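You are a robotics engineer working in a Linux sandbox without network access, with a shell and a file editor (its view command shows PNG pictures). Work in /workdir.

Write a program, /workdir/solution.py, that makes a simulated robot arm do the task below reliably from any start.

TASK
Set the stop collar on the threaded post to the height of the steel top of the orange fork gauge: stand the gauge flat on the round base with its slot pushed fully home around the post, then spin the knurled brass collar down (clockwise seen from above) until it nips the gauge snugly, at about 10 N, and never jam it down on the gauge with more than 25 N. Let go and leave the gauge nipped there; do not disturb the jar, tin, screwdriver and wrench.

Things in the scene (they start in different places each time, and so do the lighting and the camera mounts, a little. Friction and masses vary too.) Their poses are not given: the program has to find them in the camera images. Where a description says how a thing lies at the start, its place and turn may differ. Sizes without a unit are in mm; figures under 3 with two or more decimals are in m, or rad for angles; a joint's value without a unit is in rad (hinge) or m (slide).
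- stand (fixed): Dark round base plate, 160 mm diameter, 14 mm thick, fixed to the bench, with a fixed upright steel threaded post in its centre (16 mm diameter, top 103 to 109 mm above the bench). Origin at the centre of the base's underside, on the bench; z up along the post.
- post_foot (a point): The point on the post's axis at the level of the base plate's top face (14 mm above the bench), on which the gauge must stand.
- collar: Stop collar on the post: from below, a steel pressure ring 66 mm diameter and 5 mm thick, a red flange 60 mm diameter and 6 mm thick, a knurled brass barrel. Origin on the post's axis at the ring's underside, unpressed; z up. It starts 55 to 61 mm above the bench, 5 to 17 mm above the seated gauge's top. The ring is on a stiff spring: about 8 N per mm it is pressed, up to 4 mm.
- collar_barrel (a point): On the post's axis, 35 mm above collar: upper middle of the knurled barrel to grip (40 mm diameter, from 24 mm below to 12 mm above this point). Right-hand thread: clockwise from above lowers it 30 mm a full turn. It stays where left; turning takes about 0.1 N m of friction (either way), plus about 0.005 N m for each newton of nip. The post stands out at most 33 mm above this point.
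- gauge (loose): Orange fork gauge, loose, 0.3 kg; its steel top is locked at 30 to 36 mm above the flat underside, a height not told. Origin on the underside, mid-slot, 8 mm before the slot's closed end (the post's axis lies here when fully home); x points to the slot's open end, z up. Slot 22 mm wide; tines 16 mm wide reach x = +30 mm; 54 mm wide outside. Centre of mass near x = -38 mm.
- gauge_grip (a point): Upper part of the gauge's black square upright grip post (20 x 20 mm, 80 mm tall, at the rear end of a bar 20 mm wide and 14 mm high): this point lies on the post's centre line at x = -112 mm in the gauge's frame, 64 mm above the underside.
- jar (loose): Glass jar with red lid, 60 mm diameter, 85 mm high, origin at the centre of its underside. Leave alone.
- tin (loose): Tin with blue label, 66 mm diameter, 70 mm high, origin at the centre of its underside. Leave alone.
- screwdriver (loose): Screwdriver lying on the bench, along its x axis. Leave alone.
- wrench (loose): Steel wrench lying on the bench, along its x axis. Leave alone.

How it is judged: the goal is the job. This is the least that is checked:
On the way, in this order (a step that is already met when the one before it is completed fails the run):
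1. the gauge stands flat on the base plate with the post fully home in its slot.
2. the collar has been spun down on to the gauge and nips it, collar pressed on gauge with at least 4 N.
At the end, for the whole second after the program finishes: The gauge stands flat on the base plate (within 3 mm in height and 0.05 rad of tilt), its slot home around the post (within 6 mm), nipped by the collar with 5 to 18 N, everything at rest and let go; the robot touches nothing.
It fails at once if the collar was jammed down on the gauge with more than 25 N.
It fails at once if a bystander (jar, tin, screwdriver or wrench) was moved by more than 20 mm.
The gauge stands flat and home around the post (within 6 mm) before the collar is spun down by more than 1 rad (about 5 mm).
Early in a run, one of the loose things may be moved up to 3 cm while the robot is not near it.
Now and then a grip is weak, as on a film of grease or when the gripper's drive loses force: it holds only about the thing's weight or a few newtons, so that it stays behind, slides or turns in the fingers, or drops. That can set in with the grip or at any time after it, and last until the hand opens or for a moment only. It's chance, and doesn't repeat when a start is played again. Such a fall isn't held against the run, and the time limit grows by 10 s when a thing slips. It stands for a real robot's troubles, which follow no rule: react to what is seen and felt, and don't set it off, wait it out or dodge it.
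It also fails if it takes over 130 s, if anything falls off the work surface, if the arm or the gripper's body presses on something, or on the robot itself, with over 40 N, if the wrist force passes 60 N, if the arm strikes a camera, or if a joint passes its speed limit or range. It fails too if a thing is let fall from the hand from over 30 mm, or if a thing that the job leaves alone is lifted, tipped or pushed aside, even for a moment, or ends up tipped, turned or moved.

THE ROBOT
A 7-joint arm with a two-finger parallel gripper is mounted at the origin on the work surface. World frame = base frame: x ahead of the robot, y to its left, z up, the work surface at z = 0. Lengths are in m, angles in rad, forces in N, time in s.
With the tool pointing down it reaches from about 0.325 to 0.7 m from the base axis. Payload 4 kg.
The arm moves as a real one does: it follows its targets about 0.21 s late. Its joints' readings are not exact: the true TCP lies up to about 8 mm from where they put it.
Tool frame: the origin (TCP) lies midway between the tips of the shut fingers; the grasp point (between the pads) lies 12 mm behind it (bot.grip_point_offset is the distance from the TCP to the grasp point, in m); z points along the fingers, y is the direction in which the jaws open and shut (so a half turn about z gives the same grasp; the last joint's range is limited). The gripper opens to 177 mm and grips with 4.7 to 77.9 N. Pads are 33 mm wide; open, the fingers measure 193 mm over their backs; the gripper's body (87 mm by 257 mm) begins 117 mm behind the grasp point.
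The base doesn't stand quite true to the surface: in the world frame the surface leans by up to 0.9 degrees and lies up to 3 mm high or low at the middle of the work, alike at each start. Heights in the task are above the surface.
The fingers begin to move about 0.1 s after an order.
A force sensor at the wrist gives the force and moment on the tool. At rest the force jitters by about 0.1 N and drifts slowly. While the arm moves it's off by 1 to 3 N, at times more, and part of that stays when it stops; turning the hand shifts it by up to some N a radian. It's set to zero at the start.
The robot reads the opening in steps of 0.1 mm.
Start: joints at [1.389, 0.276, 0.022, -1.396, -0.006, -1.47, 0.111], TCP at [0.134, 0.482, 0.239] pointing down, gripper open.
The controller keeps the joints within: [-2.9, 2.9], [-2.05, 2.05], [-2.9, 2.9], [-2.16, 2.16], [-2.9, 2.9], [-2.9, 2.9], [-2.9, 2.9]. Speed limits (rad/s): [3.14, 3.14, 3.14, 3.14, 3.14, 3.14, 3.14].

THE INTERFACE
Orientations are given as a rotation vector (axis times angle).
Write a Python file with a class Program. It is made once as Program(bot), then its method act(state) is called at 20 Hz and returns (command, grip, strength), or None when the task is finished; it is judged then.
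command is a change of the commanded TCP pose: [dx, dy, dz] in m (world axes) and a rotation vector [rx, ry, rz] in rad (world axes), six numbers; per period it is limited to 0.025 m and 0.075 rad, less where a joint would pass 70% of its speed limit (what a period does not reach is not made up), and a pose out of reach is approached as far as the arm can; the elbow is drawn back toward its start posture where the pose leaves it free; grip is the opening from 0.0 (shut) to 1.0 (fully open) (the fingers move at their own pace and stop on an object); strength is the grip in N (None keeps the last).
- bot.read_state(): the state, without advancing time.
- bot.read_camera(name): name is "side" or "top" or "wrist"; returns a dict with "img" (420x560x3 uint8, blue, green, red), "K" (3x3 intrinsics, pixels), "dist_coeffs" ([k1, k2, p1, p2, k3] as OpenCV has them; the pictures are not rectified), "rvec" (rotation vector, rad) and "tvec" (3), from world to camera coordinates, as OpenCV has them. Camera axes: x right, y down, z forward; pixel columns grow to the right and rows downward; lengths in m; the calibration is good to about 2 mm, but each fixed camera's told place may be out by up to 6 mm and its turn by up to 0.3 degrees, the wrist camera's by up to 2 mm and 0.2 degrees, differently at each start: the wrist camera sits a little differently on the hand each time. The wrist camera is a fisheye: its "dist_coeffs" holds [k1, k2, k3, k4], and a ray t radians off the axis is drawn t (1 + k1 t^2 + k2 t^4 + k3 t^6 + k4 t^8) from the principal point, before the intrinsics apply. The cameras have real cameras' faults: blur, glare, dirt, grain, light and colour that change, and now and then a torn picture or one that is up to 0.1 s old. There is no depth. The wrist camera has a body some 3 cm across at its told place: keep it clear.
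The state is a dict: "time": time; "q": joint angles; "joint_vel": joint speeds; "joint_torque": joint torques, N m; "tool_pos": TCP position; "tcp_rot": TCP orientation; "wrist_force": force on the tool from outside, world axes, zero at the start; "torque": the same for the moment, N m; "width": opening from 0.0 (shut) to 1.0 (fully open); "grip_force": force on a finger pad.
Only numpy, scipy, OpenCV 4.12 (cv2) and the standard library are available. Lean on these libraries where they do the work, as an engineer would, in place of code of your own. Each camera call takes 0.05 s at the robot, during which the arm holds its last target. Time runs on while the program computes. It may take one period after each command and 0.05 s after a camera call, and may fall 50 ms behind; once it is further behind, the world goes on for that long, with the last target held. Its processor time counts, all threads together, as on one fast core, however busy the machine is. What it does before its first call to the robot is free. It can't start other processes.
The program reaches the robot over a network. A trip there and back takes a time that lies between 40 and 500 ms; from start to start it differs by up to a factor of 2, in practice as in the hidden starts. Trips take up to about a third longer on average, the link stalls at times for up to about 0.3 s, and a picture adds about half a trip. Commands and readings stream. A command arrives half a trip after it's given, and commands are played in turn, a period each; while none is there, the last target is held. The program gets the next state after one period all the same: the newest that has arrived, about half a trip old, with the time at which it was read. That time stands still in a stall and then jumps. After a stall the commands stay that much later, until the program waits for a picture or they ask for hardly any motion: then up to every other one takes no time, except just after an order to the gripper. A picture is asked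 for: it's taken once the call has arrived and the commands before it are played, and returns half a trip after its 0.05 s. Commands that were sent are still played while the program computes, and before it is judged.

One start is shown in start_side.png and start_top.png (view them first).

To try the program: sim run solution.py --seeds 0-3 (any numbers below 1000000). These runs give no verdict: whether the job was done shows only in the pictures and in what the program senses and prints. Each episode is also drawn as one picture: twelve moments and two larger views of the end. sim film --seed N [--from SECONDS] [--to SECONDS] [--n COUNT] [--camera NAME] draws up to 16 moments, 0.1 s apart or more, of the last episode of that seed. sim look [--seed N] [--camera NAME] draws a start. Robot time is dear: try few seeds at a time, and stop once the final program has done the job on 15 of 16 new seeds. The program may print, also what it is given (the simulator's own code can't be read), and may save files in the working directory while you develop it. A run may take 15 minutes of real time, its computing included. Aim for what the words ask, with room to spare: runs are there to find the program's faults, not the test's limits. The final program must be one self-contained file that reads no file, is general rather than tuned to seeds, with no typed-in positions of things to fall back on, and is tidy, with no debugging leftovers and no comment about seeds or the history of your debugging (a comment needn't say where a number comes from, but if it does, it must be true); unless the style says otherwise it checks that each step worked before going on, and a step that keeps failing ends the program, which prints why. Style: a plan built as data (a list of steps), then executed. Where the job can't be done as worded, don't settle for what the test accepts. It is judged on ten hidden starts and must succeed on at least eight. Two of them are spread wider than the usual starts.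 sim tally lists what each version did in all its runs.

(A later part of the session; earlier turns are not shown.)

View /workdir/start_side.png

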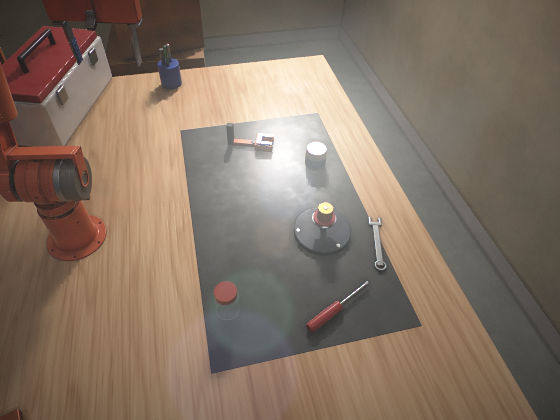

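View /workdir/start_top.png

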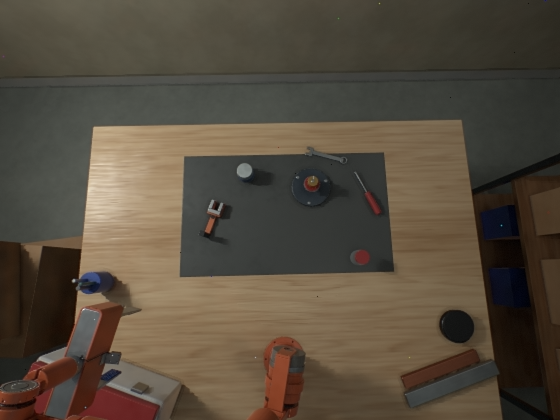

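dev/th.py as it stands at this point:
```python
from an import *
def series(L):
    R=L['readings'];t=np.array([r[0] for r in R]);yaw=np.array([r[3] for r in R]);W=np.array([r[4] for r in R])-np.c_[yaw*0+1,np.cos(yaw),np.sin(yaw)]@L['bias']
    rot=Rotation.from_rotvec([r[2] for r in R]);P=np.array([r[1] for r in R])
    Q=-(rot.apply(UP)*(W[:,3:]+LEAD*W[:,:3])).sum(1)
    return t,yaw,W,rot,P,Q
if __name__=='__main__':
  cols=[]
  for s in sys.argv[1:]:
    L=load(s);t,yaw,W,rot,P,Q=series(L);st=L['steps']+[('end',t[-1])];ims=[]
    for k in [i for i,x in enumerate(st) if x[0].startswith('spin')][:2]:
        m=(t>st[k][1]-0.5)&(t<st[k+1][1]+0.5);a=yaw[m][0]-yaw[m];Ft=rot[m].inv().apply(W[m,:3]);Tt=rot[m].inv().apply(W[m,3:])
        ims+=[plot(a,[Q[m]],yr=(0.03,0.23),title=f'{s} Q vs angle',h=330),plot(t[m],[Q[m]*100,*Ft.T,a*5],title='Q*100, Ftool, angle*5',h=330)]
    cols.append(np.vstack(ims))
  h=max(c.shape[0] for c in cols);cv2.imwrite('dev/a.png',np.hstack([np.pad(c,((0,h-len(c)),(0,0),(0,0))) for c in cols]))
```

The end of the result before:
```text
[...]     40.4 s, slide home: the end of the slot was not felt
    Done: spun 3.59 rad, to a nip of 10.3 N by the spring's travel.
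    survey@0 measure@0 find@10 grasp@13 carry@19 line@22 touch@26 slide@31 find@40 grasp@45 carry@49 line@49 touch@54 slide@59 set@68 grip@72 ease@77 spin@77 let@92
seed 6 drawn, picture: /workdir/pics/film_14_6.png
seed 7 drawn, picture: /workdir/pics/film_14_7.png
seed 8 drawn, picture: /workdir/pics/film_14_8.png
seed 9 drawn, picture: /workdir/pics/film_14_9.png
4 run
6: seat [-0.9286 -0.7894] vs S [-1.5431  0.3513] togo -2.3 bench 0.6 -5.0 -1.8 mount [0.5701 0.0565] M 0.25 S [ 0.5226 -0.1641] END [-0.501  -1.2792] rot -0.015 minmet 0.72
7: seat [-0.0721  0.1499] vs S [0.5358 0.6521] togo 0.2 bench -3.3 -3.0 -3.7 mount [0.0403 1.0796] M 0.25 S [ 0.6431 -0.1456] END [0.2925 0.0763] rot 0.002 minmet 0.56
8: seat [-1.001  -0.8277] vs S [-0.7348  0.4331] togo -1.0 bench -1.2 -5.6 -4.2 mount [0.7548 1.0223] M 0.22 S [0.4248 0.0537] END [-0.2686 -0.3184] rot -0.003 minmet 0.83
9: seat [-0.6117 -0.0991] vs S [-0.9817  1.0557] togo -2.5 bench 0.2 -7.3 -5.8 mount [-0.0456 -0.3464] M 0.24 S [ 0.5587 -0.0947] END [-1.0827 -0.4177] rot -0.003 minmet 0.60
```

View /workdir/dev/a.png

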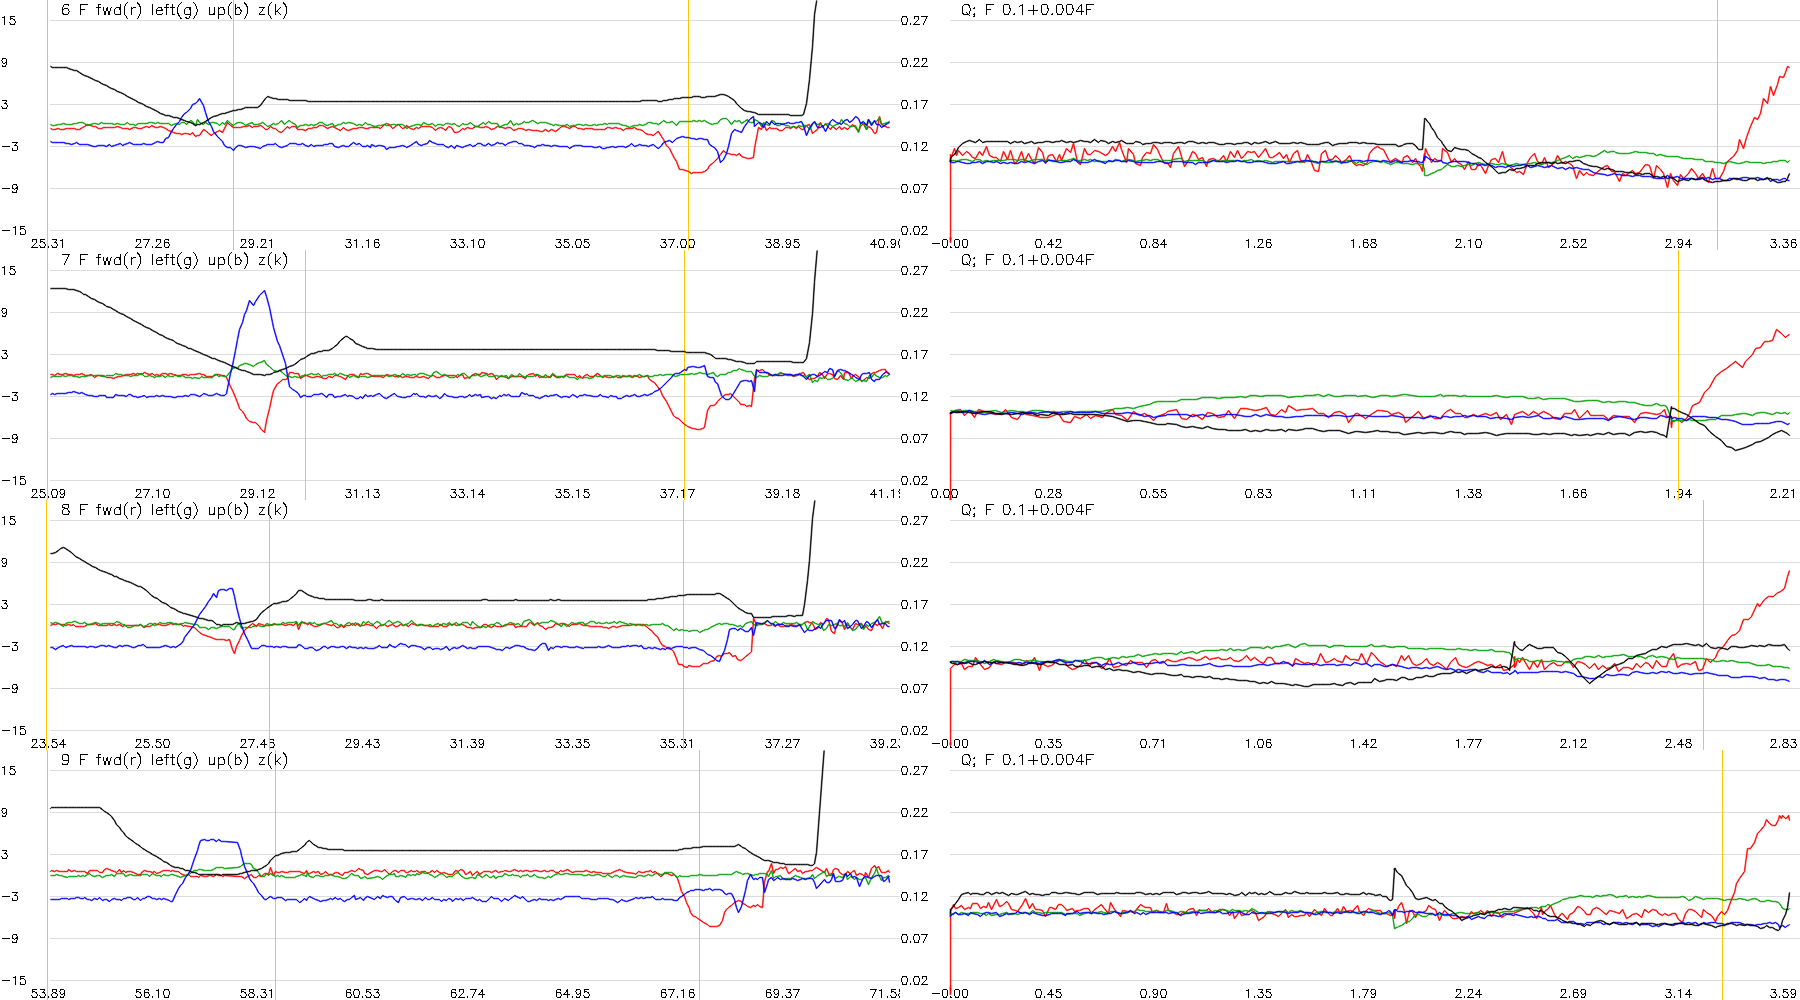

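```bash
cd /workdir; cat > dev/t11.py <<'E'
from th import *
L=load(9);fits(L);t,yaw,W,rot,P,Q=series(L);m=(t>25)&(t<43);h=-0.0
G=L['set the gauge down']['gauge'];h=np.arctan2(G[1,0],G[0,0]);R=Rotation.from_euler('z',-h);S=L['measure the stand']['collar']
a=plot(t[m],[*R.apply(W[m,:3]).T,R.apply(P[m]-S)[:,0]*1e3+112,P[m,2]*1e3-58],yr=(-10,10),w=1900,h=300)
sheet(L,list(range(1,9)),'a');A=cv2.imread('dev/a.png')
L=load(7);fits(L);sheet(L,[3,4,5,6,7,8,9,10],'b');B=cv2.imread('dev/b.png')
cv2.imwrite('dev/a.png',np.vstack([a,A[:,:1900],B[:,:1900]]))
E
python3 dev/t11.py
```

View /workdir/dev/a.png

```text
1 5.8 [ 0.559  -0.0948  0.0581] d [-0.3383 -1.63    0.1211] 0.99 tcp [ 0.5701 -0.0992  0.1463]
2 9.7 [ 0.5584 -0.0948  0.0582] d [-0.6321  0.645   0.1512] 1.0 tcp [ 0.5582 -0.095   0.146 ]
2 9.7 [ 0.5587 -0.0947  0.0582 -0.     -0.0003] d [ 0.3424  0.0913  0.0961 -0.0456 -0.3464] 0.99 tcp [ 0.5582 -0.095   0.146 ]
3 13.3 [ 0.5811  0.1538  0.0002  2.3484 -0.0001] d [-0.1897 -1.0847 -0.0173 -7.7809 -0.143 ] 0.95 tcp [0.5623 0.0669 0.1402]
3 13.3 [ 0.5707  0.1435  0.0002  2.3449 -0.    ] d [ -1.3962   1.3378   0.0008 -11.2752  -0.0386] 0.3 tcp [0.5623 0.0669 0.1402]
4 17.7 [ 0.5804  0.1544 -0.0057  2.3388 -0.0013] d [ -0.5493   0.8596  -5.7088 -10.4375  -1.324 ] 0.91 tcp [0.6596 0.0738 0.046 ]
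4 17.7 [ 0.5798  0.1544 -0.0075  2.3374 -0.0008] d [ -1.0625   0.8736   0.4297 -11.9196  -0.819 ] 0.89 tcp [0.6596 0.0738 0.046 ]
4 17.7 [ 0.5792  0.1545 -0.0096  2.3364 -0.0004] d [ -1.7424   0.989    6.3573 -12.9131  -0.3982] 0.88 tcp [0.6596 0.0738 0.046 ]
5 23.1 [ 0.6056  0.0126  0.0161 -1.9933 -0.001 ] d [-0.5455 -1.3498 -3.579   1.6136 -0.951 ] 0.84 tcp [0.6517 0.1173 0.0713]
5 23.1 [ 0.6057  0.0122  0.0147 -1.9937 -0.0005] d [-0.4131 -1.7421  3.0567  1.1443 -0.4822] 0.82 tcp [0.6517 0.1173 0.0713]
5 23.1 [ 0.6059  0.0117  0.0131 -1.995   0.0001] d [-0.2606 -2.1794  9.4797 -0.1026  0.0533] 0.81 tcp [0.6517 0.1173 0.0713]
6 45.1 [ 0.6188  0.0382 -0.0073  1.12   -0.    ] d [-5.9083 -5.6924 -0.0205 20.4689 -0.0372] 0.11 tcp [ 0.6309 -0.0802  0.14  ]
6 45.1 [ 0.5581 -0.094   0.0067 -1.9821 -0.    ] d [ 0.8409  3.8417  0.0452 11.5092 -0.0007] 0.93 tcp [ 0.6309 -0.0802  0.14  ]
7 52.4 [ 0.586  -0.0316  0.01   -1.9835 -0.0008] d [-0.1233 -1.4058  1.3295 -2.449  -0.7753] 0.97 tcp [0.6308 0.0725 0.0547]
7 52.4 [ 0.5861 -0.032   0.0087 -1.9844 -0.0004] d [-0.0083 -1.766   8.0199 -3.3446 -0.3532] 0.95 tcp [0.6308 0.0725 0.0547]
7 52.4 [ 0.5863 -0.0323  0.0074 -1.9846  0.0001] d [ 0.1456 -2.1501 14.6733 -3.6167  0.0616] 0.91 tcp [0.6308 0.0725 0.0547]
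8 72.1 [ 0.5575 -0.0945  0.0582] d [-1.2069  0.1181  0.0015] 0.99 tcp [ 0.6489 -0.0381  0.1401]
8 72.1 [ 0.5573 -0.0951  0.0083 -1.9784 -0.    ] d [-0.3944  1.7127  0.0536  6.0888 -0.0025] 0.94 tcp [ 0.6489 -0.0381  0.1401]
9 74.1 [ 0.5589 -0.0948  0.0585] d [ 0.1573 -0.1802  0.2096] 0.97 tcp [ 0.5588 -0.0945  0.1349]
10 84.6 [ 0.5585 -0.095   0.0494] d [-0.3144 -0.1098 -0.0205] 0.92 tcp [ 0.5591 -0.0951  0.0721]
11 92.0 [ 0.5588 -0.0949  0.0413] d [-0.1076 -0.0463  0.031 ] 0.6 tcp [ 0.5586 -0.0953  0.0642]
12 95.8 [ 0.5572 -0.0957  0.0411] d [-1.6354 -0.867  -0.2349] 0.98 tcp [0.5525 0.0275 0.14  ]
12 95.8 [ 0.5572 -0.0969  0.0083 -1.9814 -0.0001] d [-0.1688 -1.7239  0.0528 -2.9562 -0.0659] 0.98 tcp [0.5525 0.0275 0.14  ]
1 6.2 [ 0.6422 -0.1448  0.0566] d [ 0.4753 -0.029  -1.4429] 0.97 tcp [ 0.6424 -0.1523  0.1463]
2 10.0 [ 0.6445 -0.1459  0.0568] d [-0.8794 -0.1616 -1.2016] 1.0 tcp [ 0.6415 -0.1449  0.146 ]
2 10.0 [ 0.6431 -0.1456  0.0547  0.      0.0011] d [-1.3738  0.2548 -2.1124  0.0403  1.0796] 0.97 tcp [ 0.6415 -0.1449  0.146 ]
3 13.4 [ 0.4639  0.2195 -0.0033  1.3658 -0.0002] d [  2.1116  -2.7531   0.0353 -47.9085  -0.152 ] 0.88 tcp [0.4123 0.1853 0.1402]
3 13.4 [ 0.4781  0.2168 -0.0033  1.3916 -0.    ] d [ -0.9135  -5.2094   0.0255 -22.122   -0.0177] 0.36 tcp [0.4123 0.1853 0.1402]
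4 17.7 [ 0.4654  0.2199 -0.0029  1.3496 -0.0005] d [  1.4372   0.1972   0.3508 -17.425   -0.5341] 0.65 tcp [0.4412 0.11   0.0427]
4 17.7 [ 0.4644  0.2211 -0.0068  1.3482 -0.0001] d [  0.5144   1.4113   4.4425 -18.8544  -0.1244] 0.65 tcp [0.4412 0.11   0.0427]
4 17.7 [ 0.4631  0.2228 -0.0117  1.3481  0.0003] d [ -0.7892   3.1413   7.5516 -18.9398   0.3354] 0.6 tcp [0.4412 0.11   0.0427]
5 22.6 [ 0.5248 -0.1296  0.0187 -0.1447 -0.001 ] d [-0.8564  1.5057 -2.0512  6.564  -1.0383] 0.81 tcp [ 0.4144 -0.1147  0.0664]
5 22.6 [ 0.5255 -0.129   0.0163 -0.1458 -0.0005] d [-0.2031  2.0602  3.5433  5.4652 -0.4965] 0.77 tcp [ 0.4144 -0.1147  0.0664]
5 22.6 [ 0.5262 -0.1283  0.0136 -0.1472  0.    ] d [0.5814 2.7475 8.832  4.0857 0.0248] 0.69 tcp [ 0.4144 -0.1147  0.0664]
6 41.7 [ 0.6424 -0.146   0.0544] d [-0.6687 -0.4178 -0.2693] 0.97 tcp [ 0.5616 -0.0751  0.14  ]
6 41.7 [ 0.6425 -0.1462  0.0104 -0.132  -0.    ] d [-0.3479 -0.6152  0.0505 13.0416 -0.0005] 0.9 tcp [ 0.5616 -0.0751  0.14  ]
7 46.6 [ 0.643  -0.1461  0.0545] d [-0.0639 -0.433  -0.1484] 0.97 tcp [ 0.6425 -0.1457  0.135 ]
8 58.0 [ 0.6435 -0.1458  0.0452] d [ 0.4558  0.2925 -0.3154] 0.56 tcp [ 0.6433 -0.1463  0.0683]
9 60.3 [ 0.6437 -0.1458  0.0438] d [ 0.6463  0.2995 -0.288 ] 0.6 tcp [ 0.6435 -0.1463  0.0669]
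10 64.1 [ 0.6424 -0.1462  0.0434] d [-0.6396 -0.1248 -0.6249] 0.96 tcp [ 0.5307 -0.0997  0.1401]
10 64.1 [ 0.6421 -0.1462  0.0104 -0.1304 -0.    ] d [-0.3864 -0.0196  0.0487  1.6414 -0.0174] 0.96 tcp [ 0.5307 -0.0997  0.1401]
```

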